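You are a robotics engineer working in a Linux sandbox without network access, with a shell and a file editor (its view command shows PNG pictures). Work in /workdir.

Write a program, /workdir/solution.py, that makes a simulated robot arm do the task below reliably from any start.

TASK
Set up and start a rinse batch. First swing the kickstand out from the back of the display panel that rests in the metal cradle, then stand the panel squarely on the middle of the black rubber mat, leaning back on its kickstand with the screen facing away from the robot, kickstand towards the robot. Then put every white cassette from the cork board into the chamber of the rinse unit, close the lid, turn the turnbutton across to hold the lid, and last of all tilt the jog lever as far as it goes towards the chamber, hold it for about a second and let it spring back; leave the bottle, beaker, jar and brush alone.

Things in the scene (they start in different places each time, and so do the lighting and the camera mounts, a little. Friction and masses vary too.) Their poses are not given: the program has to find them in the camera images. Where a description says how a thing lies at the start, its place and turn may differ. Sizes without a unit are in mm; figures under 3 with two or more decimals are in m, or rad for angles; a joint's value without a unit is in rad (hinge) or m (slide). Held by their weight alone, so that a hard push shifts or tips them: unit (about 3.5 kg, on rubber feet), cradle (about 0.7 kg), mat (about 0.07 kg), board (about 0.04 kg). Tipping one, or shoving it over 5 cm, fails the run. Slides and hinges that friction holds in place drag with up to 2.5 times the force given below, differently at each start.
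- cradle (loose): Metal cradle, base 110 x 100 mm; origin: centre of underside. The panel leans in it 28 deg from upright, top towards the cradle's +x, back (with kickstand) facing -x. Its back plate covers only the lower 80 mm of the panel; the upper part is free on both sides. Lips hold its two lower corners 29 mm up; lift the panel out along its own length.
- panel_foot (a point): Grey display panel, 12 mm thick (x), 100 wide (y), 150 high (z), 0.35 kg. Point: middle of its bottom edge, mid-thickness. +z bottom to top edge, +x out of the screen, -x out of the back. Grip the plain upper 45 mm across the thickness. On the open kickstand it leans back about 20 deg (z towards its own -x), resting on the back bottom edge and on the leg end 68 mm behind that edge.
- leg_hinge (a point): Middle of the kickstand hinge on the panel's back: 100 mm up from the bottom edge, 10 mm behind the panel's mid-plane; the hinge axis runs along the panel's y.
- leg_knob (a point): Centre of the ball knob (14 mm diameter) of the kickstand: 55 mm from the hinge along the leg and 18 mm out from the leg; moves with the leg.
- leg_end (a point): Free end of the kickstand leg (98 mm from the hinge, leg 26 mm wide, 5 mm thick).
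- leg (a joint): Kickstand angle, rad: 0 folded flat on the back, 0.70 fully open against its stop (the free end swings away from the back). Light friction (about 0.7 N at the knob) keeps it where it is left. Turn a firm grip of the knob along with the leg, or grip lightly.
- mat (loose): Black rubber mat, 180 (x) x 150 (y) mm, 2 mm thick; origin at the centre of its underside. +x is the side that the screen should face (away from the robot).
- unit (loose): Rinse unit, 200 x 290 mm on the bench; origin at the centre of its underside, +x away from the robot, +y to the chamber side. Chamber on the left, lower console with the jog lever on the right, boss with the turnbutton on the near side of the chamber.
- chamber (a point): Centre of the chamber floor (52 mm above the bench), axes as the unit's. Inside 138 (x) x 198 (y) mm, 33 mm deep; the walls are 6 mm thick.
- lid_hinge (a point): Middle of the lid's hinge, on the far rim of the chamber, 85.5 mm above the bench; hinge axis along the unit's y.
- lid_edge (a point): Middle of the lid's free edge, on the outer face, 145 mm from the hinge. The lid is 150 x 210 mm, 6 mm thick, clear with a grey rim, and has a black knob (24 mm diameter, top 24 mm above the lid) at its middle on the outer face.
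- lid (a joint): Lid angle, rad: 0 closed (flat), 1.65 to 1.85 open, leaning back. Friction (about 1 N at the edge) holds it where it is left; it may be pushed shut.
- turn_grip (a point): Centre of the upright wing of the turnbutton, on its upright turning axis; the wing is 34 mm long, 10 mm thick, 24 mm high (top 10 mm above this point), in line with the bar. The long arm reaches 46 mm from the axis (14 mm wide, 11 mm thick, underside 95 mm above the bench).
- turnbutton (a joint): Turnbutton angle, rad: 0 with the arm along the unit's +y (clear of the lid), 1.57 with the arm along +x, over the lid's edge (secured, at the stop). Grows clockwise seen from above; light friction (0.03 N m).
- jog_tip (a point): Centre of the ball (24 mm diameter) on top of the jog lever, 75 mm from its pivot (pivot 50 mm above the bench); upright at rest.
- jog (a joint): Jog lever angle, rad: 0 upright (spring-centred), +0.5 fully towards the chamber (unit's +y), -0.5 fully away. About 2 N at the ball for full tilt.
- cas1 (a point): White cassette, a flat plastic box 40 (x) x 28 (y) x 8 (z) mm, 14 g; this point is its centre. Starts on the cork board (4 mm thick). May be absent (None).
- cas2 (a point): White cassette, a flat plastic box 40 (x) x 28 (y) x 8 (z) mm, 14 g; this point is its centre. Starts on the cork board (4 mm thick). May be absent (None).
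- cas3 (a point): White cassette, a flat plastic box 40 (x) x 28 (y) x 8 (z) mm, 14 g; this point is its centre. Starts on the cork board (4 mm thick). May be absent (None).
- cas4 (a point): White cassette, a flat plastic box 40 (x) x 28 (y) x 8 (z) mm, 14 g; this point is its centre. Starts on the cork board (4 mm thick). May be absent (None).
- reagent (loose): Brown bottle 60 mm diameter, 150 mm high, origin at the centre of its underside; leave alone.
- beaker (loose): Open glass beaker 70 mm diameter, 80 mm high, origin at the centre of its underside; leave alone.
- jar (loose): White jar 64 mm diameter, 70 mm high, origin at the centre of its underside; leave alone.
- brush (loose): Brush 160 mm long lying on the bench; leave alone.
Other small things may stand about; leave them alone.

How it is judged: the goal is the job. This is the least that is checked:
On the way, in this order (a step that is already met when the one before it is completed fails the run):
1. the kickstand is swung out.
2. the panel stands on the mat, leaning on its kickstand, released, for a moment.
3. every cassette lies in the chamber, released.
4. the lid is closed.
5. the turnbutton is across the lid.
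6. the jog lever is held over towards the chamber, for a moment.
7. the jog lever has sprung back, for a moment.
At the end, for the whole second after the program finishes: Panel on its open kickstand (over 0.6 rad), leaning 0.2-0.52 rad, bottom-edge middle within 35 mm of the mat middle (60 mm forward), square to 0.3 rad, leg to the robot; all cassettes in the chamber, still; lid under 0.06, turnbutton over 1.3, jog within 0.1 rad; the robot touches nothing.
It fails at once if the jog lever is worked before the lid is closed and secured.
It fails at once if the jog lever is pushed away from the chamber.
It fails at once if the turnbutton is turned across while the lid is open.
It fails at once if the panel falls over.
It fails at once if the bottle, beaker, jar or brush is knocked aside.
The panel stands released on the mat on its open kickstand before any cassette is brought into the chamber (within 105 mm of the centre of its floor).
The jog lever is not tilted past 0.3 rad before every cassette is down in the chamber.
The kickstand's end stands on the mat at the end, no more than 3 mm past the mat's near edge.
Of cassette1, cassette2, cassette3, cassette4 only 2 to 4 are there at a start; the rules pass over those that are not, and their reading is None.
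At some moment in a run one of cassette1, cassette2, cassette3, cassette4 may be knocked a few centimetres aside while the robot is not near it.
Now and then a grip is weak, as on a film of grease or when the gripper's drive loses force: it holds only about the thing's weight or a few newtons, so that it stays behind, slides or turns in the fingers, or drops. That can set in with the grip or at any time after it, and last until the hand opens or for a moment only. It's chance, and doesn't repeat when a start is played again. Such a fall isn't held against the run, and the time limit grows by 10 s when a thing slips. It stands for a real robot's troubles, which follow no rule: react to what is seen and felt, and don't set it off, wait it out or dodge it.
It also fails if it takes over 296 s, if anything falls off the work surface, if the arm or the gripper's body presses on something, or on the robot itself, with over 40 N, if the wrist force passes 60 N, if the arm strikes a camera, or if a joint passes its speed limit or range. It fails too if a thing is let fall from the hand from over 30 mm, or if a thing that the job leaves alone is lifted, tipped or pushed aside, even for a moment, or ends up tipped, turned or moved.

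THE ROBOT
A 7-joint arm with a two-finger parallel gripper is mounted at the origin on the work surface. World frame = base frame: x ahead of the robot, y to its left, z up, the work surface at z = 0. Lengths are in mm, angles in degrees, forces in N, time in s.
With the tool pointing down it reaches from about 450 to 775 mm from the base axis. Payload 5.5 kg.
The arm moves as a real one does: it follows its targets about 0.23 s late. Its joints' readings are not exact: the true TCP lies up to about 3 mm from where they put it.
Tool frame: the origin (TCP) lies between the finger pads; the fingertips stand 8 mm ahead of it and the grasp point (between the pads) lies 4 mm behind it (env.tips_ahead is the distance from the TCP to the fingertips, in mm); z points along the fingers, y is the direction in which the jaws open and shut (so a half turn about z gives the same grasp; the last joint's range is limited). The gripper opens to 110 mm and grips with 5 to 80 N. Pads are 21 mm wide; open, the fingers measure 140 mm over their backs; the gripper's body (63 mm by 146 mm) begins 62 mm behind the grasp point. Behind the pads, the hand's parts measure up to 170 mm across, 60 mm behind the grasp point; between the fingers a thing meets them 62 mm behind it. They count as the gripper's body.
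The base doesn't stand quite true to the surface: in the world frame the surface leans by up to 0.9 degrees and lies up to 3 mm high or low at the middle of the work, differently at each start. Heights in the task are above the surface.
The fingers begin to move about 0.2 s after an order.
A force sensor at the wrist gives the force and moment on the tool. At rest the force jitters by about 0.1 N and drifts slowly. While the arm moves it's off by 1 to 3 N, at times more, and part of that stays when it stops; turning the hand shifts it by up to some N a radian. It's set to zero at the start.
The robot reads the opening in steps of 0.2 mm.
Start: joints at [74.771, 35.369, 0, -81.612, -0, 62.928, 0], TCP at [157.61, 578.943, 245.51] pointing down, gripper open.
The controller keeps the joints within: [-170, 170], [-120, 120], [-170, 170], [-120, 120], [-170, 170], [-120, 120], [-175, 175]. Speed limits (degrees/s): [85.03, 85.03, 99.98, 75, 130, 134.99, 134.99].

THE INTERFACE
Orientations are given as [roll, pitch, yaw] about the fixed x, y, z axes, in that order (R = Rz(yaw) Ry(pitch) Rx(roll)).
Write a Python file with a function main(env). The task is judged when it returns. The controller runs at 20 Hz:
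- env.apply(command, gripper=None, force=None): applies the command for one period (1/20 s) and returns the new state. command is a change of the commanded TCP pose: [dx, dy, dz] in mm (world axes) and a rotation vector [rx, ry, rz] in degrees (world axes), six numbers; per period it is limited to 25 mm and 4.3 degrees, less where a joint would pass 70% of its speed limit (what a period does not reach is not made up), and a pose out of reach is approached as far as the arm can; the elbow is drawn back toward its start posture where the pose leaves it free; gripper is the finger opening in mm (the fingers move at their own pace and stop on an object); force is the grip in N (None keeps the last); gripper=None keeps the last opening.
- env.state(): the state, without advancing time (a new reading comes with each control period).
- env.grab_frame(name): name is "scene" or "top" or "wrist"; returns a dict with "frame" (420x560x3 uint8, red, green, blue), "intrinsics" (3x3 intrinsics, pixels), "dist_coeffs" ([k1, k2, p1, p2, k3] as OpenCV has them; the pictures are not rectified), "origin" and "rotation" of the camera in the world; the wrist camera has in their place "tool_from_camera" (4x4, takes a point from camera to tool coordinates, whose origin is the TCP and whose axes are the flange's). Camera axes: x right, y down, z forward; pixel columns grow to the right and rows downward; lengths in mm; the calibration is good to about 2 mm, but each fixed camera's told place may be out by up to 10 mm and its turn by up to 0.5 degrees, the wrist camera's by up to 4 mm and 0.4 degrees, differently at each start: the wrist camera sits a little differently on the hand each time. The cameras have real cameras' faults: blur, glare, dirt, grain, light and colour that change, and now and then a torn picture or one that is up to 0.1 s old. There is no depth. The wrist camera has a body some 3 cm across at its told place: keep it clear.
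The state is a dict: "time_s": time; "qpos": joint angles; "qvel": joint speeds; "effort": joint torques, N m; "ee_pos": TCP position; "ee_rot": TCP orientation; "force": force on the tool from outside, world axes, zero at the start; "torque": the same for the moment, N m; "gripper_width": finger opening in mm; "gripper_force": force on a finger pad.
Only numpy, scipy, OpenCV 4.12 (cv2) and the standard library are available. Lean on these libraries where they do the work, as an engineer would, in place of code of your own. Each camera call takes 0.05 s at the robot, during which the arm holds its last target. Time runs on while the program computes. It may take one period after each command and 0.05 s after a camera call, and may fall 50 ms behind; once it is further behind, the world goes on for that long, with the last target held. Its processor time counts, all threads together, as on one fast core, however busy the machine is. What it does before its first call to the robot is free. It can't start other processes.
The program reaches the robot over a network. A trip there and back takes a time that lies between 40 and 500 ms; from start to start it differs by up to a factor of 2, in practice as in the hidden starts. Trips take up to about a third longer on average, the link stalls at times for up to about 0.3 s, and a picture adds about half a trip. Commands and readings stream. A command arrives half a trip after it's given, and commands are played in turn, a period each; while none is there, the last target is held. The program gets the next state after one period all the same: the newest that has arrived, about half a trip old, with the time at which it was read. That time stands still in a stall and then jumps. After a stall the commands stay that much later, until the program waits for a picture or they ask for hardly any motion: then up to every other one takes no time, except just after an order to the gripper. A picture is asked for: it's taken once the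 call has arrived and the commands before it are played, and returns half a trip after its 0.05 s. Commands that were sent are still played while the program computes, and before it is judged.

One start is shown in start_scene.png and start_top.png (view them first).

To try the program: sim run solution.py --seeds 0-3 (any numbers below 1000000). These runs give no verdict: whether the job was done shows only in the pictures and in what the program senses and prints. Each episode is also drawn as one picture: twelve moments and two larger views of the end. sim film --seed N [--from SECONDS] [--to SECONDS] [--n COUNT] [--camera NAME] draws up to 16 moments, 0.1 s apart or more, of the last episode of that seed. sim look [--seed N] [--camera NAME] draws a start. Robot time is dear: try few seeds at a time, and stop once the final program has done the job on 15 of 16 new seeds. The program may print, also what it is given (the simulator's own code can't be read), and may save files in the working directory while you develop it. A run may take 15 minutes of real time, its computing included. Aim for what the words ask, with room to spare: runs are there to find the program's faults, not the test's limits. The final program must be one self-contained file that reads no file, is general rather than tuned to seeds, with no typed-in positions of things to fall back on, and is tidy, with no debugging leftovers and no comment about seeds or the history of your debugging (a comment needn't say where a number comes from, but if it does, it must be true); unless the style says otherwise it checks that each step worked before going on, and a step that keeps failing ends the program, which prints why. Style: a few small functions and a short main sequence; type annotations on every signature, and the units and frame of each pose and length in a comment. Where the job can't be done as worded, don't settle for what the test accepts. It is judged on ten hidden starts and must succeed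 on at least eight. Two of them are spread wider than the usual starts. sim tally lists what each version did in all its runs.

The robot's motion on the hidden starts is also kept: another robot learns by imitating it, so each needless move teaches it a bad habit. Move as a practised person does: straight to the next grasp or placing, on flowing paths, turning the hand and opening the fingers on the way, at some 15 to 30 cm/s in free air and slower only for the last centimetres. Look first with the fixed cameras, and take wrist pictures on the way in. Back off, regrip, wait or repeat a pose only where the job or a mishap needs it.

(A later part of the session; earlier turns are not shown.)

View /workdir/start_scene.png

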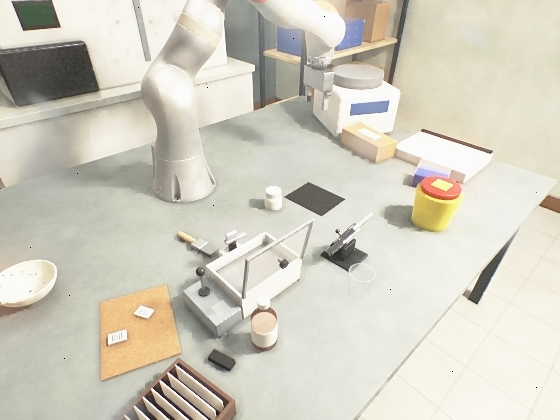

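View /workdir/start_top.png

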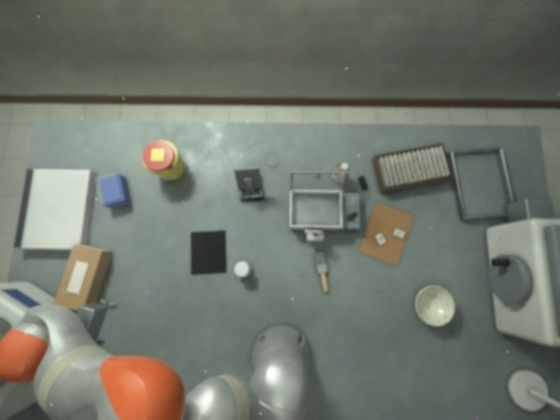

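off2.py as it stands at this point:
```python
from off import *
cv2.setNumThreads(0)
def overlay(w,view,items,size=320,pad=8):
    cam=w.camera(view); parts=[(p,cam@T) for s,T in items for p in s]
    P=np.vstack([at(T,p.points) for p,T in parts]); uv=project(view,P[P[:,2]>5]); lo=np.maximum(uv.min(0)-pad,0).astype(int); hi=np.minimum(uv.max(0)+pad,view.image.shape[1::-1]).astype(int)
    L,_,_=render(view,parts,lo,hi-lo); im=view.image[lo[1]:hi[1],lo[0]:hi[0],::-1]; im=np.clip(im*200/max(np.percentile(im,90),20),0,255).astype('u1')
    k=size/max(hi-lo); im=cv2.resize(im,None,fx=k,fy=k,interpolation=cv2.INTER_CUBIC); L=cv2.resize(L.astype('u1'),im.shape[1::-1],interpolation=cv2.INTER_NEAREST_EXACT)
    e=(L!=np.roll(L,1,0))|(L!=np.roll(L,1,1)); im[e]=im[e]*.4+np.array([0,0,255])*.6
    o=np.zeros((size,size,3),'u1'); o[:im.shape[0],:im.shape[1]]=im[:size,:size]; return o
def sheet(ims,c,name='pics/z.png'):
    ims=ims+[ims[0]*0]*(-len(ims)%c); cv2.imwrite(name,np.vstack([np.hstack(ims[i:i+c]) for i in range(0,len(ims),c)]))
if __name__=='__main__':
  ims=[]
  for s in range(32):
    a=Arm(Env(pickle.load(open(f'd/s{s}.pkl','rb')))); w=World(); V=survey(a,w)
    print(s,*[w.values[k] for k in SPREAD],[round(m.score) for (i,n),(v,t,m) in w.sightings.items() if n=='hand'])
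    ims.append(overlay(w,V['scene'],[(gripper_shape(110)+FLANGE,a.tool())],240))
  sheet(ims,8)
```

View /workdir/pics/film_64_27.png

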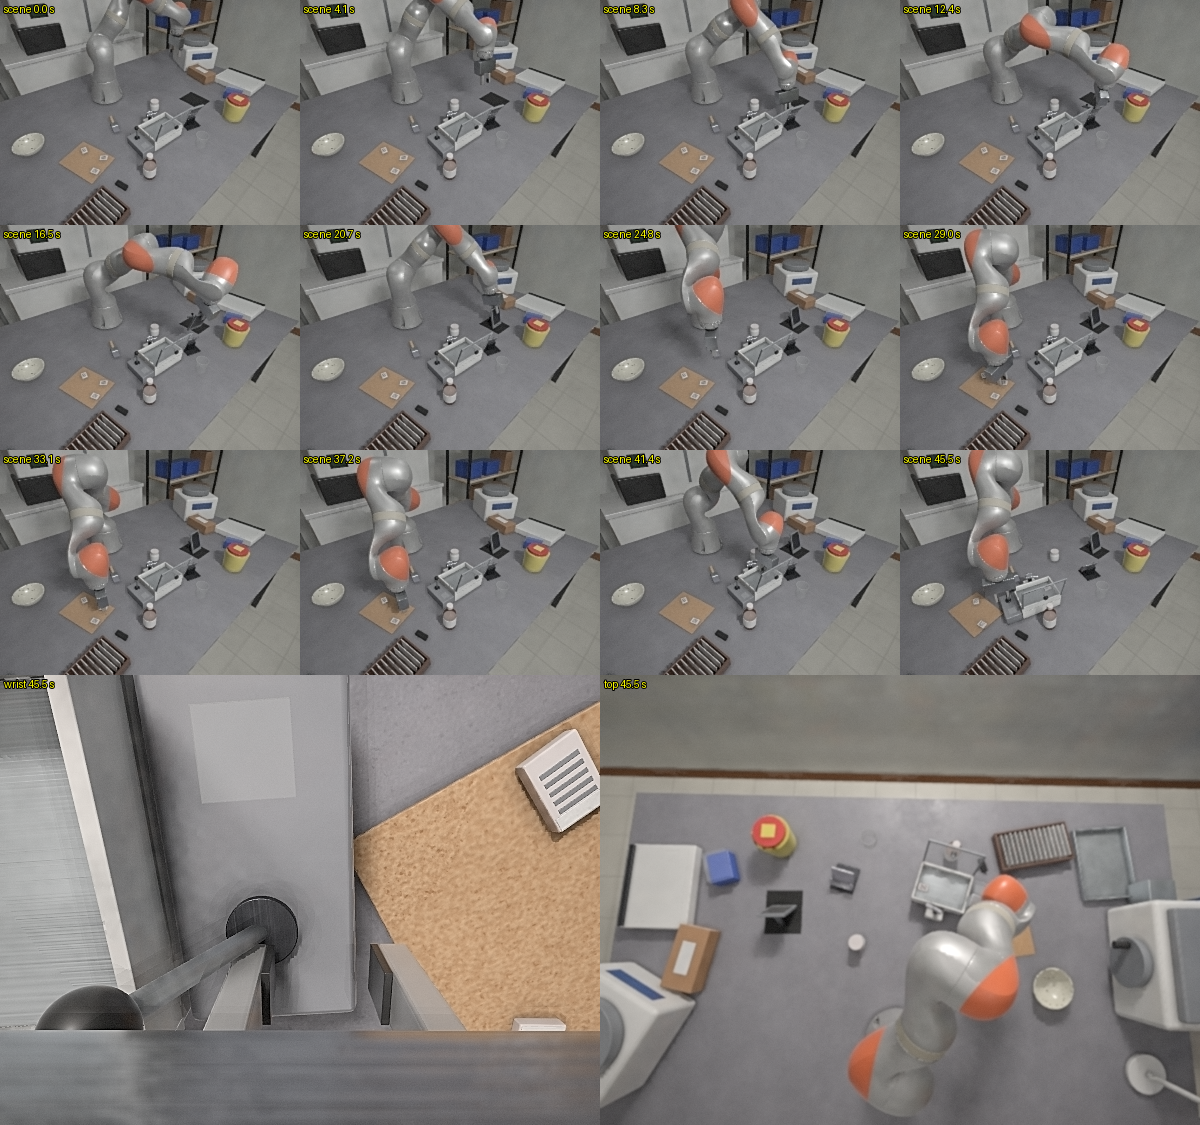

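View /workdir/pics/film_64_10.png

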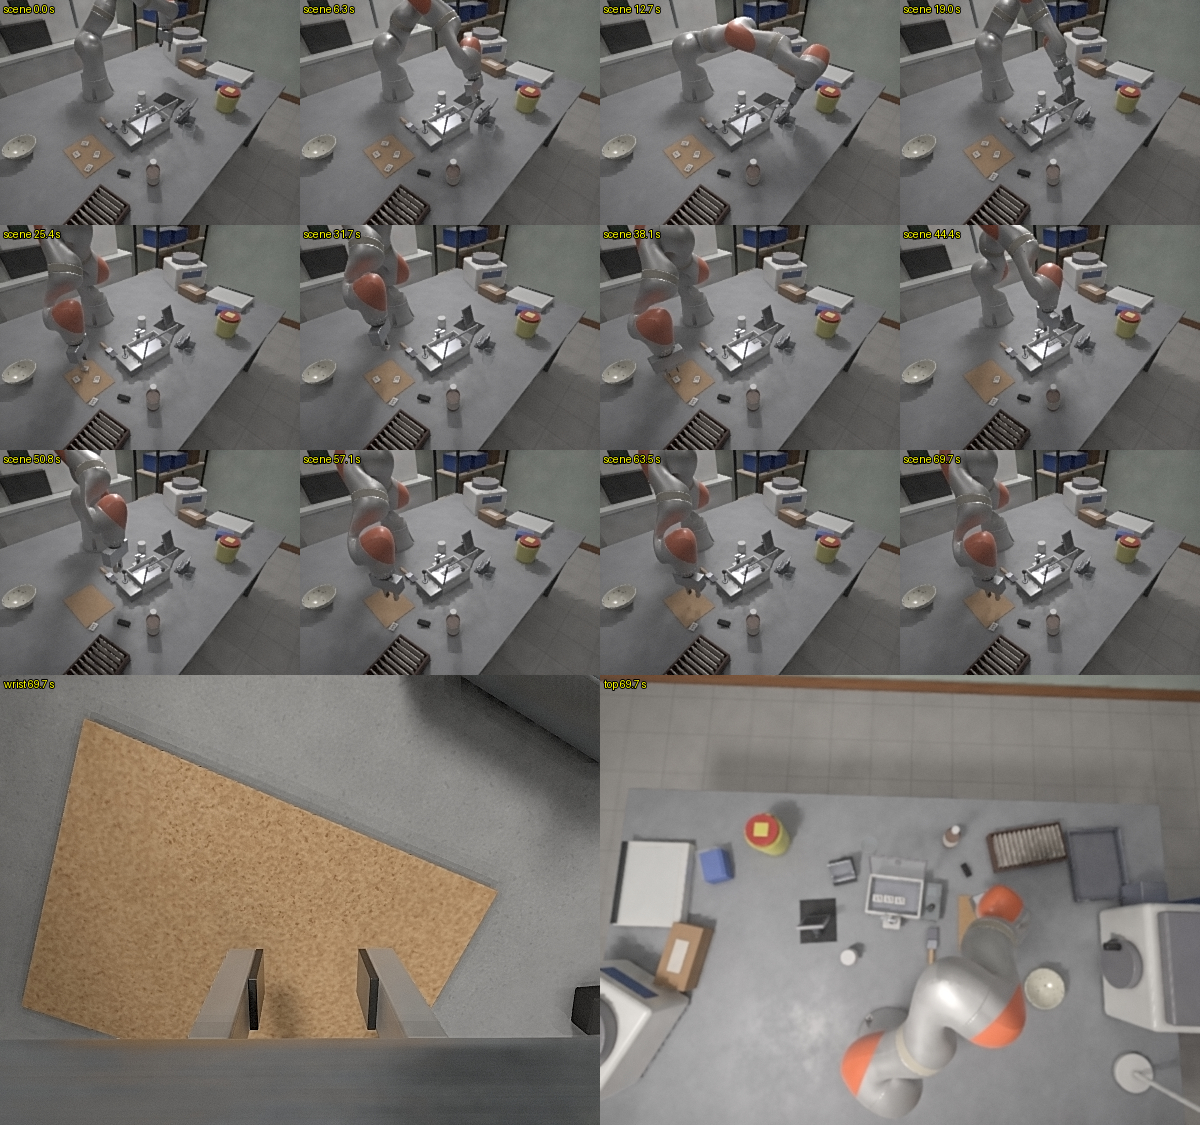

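```bash
cd /workdir && ls d/r*; cat > rp.py <<'E'
from off2 import *
class LE:
    def __init__(s,L): s.L=L; s.i=0; s.st=L['pics'][0][2]
    def state(s): return s.st
    def grab_frame(s,n):
        k,f,s.st=s.L['pics'][s.i]; assert k==n; s.i+=1; return f
def load(seed):
    L=pickle.load(open(f'd/r{seed}.pkl','rb')); e=LE(L); a=Arm(e); w=World(); V=survey(a,w); return L,e,a,w,V
if __name__=='__main__':
  for seed in sys.argv[1:]:
    L,e,a,w,V=load(seed); bare=bare_board(w,V['scene']); print('seed',seed,[(c.spot.round().tolist(),round(c.score,2)) for c in cassettes_by_board(w,V['scene'],bare,.08,0)])
    ims=[]
    for i,(n,f,st) in enumerate(L['pics']):
        if i>8 and n=='scene':
            e.i=i; v=take_view(a,'scene'); cs=cassettes_by_board(w,v,bare,.08,90)
            print('%.1f'%st['time_s'],st['ee_pos'].round(),[(c.spot.round().astype(int).tolist(),int(c.support),round(c.score,2)) for c in cs][:6])
            o=overhead(w,v,v.image,w.pose('board'),100,2)[::-1,:,::-1]; ims.append(np.clip(o,0,255).astype('u1'))
    sheet(ims[:18],6,f'pics/z{seed}.png')
E
OMP_NUM_THREADS=1 python3 rp.py 10 27
```

```text
d/r1.pkl
d/r10.pkl
d/r12.pkl
d/r13.pkl
d/r18.pkl
d/r2.pkl
d/r22.pkl
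d/r24.pkl
d/r27.pkl
d/r28.pkl
d/r3.pkl
d/r5.pkl
d/r6.pkl
d/r7.pkl
seed 10 [([495.0, -330.0, 132.0], 0.55), ([419.0, -405.0, 176.0], 0.54), ([537.0, -403.0, 112.0], 0.53), ([385.0, -335.0, 40.0], 0.51)]
19.7 [450. 301. 116.] [([495, -330, 132], 4, 0.56), ([419, -405, 176], 4, 0.54), ([385, -335, 40], 4, 0.53), ([593, -411, 112], 0, 0.29)]
25.4 [ 386. -335.   55.] [([419, -405, 176], 4, 0.57), ([495, -331, 132], 4, 0.53), ([385, -334, 40], 4, 0.31), ([593, -412, 112], 0, 0.28), ([464, -200, 144], 0, 0.15)]
26.1 [ 386. -335.   55.] [([419, -405, 176], 4, 0.57), ([495, -331, 132], 4, 0.53), ([385, -334, 40], 4, 0.3), ([593, -412, 112], 0, 0.28), ([464, -200, 144], 0, 0.15)]
34.3 [547.  58.  74.] [([419, -405, 176], 4, 0.59), ([495, -330, 132], 4, 0.56), ([593, -412, 112], 0, 0.29), ([464, -199, 144], 0, 0.13)]
37.9 [ 424. -408.   67.] [([419, -405, 176], 4, 0.57), ([495, -331, 132], 4, 0.56), ([593, -412, 112], 0, 0.29), ([464, -200, 144], 0, 0.16)]
43.5 [544.  14.  74.] [([495, -330, 132], 4, 0.55), ([593, -412, 112], 0, 0.28), ([464, -200, 144], 0, 0.15)]
47.0 [ 499. -334.   68.] [([495, -331, 132], 4, 0.52), ([309, -182, 0], 0, 0.35), ([339, -196, 132], 0, 0.29), ([436, -211, 132], 0, 0.22), ([593, -412, 112], 0, 0.19), ([410, -295, 44], 4, 0.18)]
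53.1 [540. -30.  74.] [([593, -412, 112], 0, 0.31), ([464, -200, 144], 0, 0.17)]
56.0 [ 597. -414.   68.] [([487, -331, 112], 4, 0.39), ([470, -310, 20], 4, 0.37), ([593, -412, 112], 0, 0.3), ([466, -201, 144], 0, 0.18), ([545, -405, 148], 4, 0.14), ([363, -420, 88], 4, 0.11)]
57.5 [ 493. -337.   66.] [([345, -228, 112], 0, 0.48), ([328, -204, 28], 0, 0.33), ([422, -208, 0], 0, 0.21), ([434, -322, 152], 4, 0.2), ([466, -201, 144], 0, 0.19), ([593, -412, 112], 0, 0.18)]
59.1 [ 351. -233.   64.] [([593, -412, 112], 0, 0.35), ([464, -200, 144], 0, 0.16), ([279, -218, 0], 0, 0.15), ([348, -197, 160], 0, 0.12), ([397, -291, 156], 4, 0.1)]
61.4 [ 596. -414.   65.] [([487, -331, 112], 4, 0.38), ([471, -310, 24], 4, 0.36), ([593, -412, 112], 0, 0.3), ([466, -201, 144], 0, 0.18), ([364, -419, 88], 4, 0.12), ([545, -405, 148], 4, 0.11)]
62.9 [ 493. -337.   66.] [([351, -228, 112], 0, 0.46), ([341, -210, 116], 0, 0.29), ([417, -207, 156], 0, 0.23), ([315, -214, 28], 0, 0.21), ([593, -412, 112], 0, 0.19), ([467, -202, 144], 0, 0.19)]
64.5 [ 356. -233.   63.] [([593, -412, 112], 0, 0.35), ([464, -200, 144], 0, 0.16), ([402, -293, 168], 4, 0.14), ([285, -219, 0], 0, 0.14), ([351, -198, 160], 0, 0.13)]
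66.7 [ 596. -414.   68.] [([484, -331, 112], 4, 0.4), ([465, -307, 24], 4, 0.37), ([593, -412, 112], 0, 0.3), ([466, -201, 144], 0, 0.18), ([544, -404, 156], 4, 0.12), ([362, -419, 92], 4, 0.11)]
68.2 [ 489. -336.   68.] [([343, -225, 108], 0, 0.45), ([326, -204, 24], 0, 0.31), ([421, -208, 176], 0, 0.21), ([593, -412, 112], 0, 0.2), ([467, -202, 144], 0, 0.19), ([432, -319, 148], 4, 0.19)]
seed 27 [([405.0, -380.0, 168.0], 0.22), ([558.0, -398.0, 24.0], 0.21), ([517.0, -327.0, 48.0], 0.2)]
21.0 [479. 469. 116.] [([405, -380, 168], 4, 0.21), ([558, -398, 24], 4, 0.21), ([517, -327, 48], 4, 0.19)]
26.2 [ 517. -329.   55.] [([403, -379, 168], 4, 0.45), ([558, -398, 24], 4, 0.25), ([512, -327, 20], 4, 0.18), ([333, -273, 48], 0, 0.15), ([384, -316, 48], 0, 0.13), ([399, -293, 140], 0, 0.11)]
26.7 [ 517. -329.   55.] [([403, -379, 168], 4, 0.45), ([558, -398, 24], 4, 0.25), ([513, -327, 20], 4, 0.18), ([334, -272, 48], 0, 0.14), ([386, -316, 48], 0, 0.13), ([437, -338, 164], 4, 0.11)]
30.7 [ 512. -331.   72.] [([403, -380, 168], 4, 0.29), ([558, -398, 24], 4, 0.23), ([517, -328, 48], 4, 0.21), ([319, -330, 20], 0, 0.19), ([428, -253, 148], 0, 0.18), ([342, -322, 20], 0, 0.15)]
31.7 [ 516. -331.   59.] [([402, -379, 168], 4, 0.46), ([558, -398, 24], 4, 0.25), ([517, -328, 72], 4, 0.2), ([369, -322, 40], 0, 0.13), ([480, -328, 160], 4, 0.13), ([386, -298, 132], 0, 0.13)]
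41.0 [577.  75.  74.] [([405, -380, 168], 4, 0.24), ([558, -398, 24], 4, 0.21)]
43.6 [ 558. -400.   67.] [([376, -417, 112], 4, 0.33), ([534, -453, 16], 4, 0.29), ([503, -315, 160], 4, 0.26), ([472, -255, 4], 0, 0.25)]
45.1 [ 502. -321.   69.] [([379, -414, 160], 4, 0.29), ([534, -453, 20], 4, 0.27), ([278, -313, 72], 0, 0.25), ([502, -316, 160], 4, 0.25)]
```

View /workdir/pics/z27.png

View /workdir/pics/z10.png

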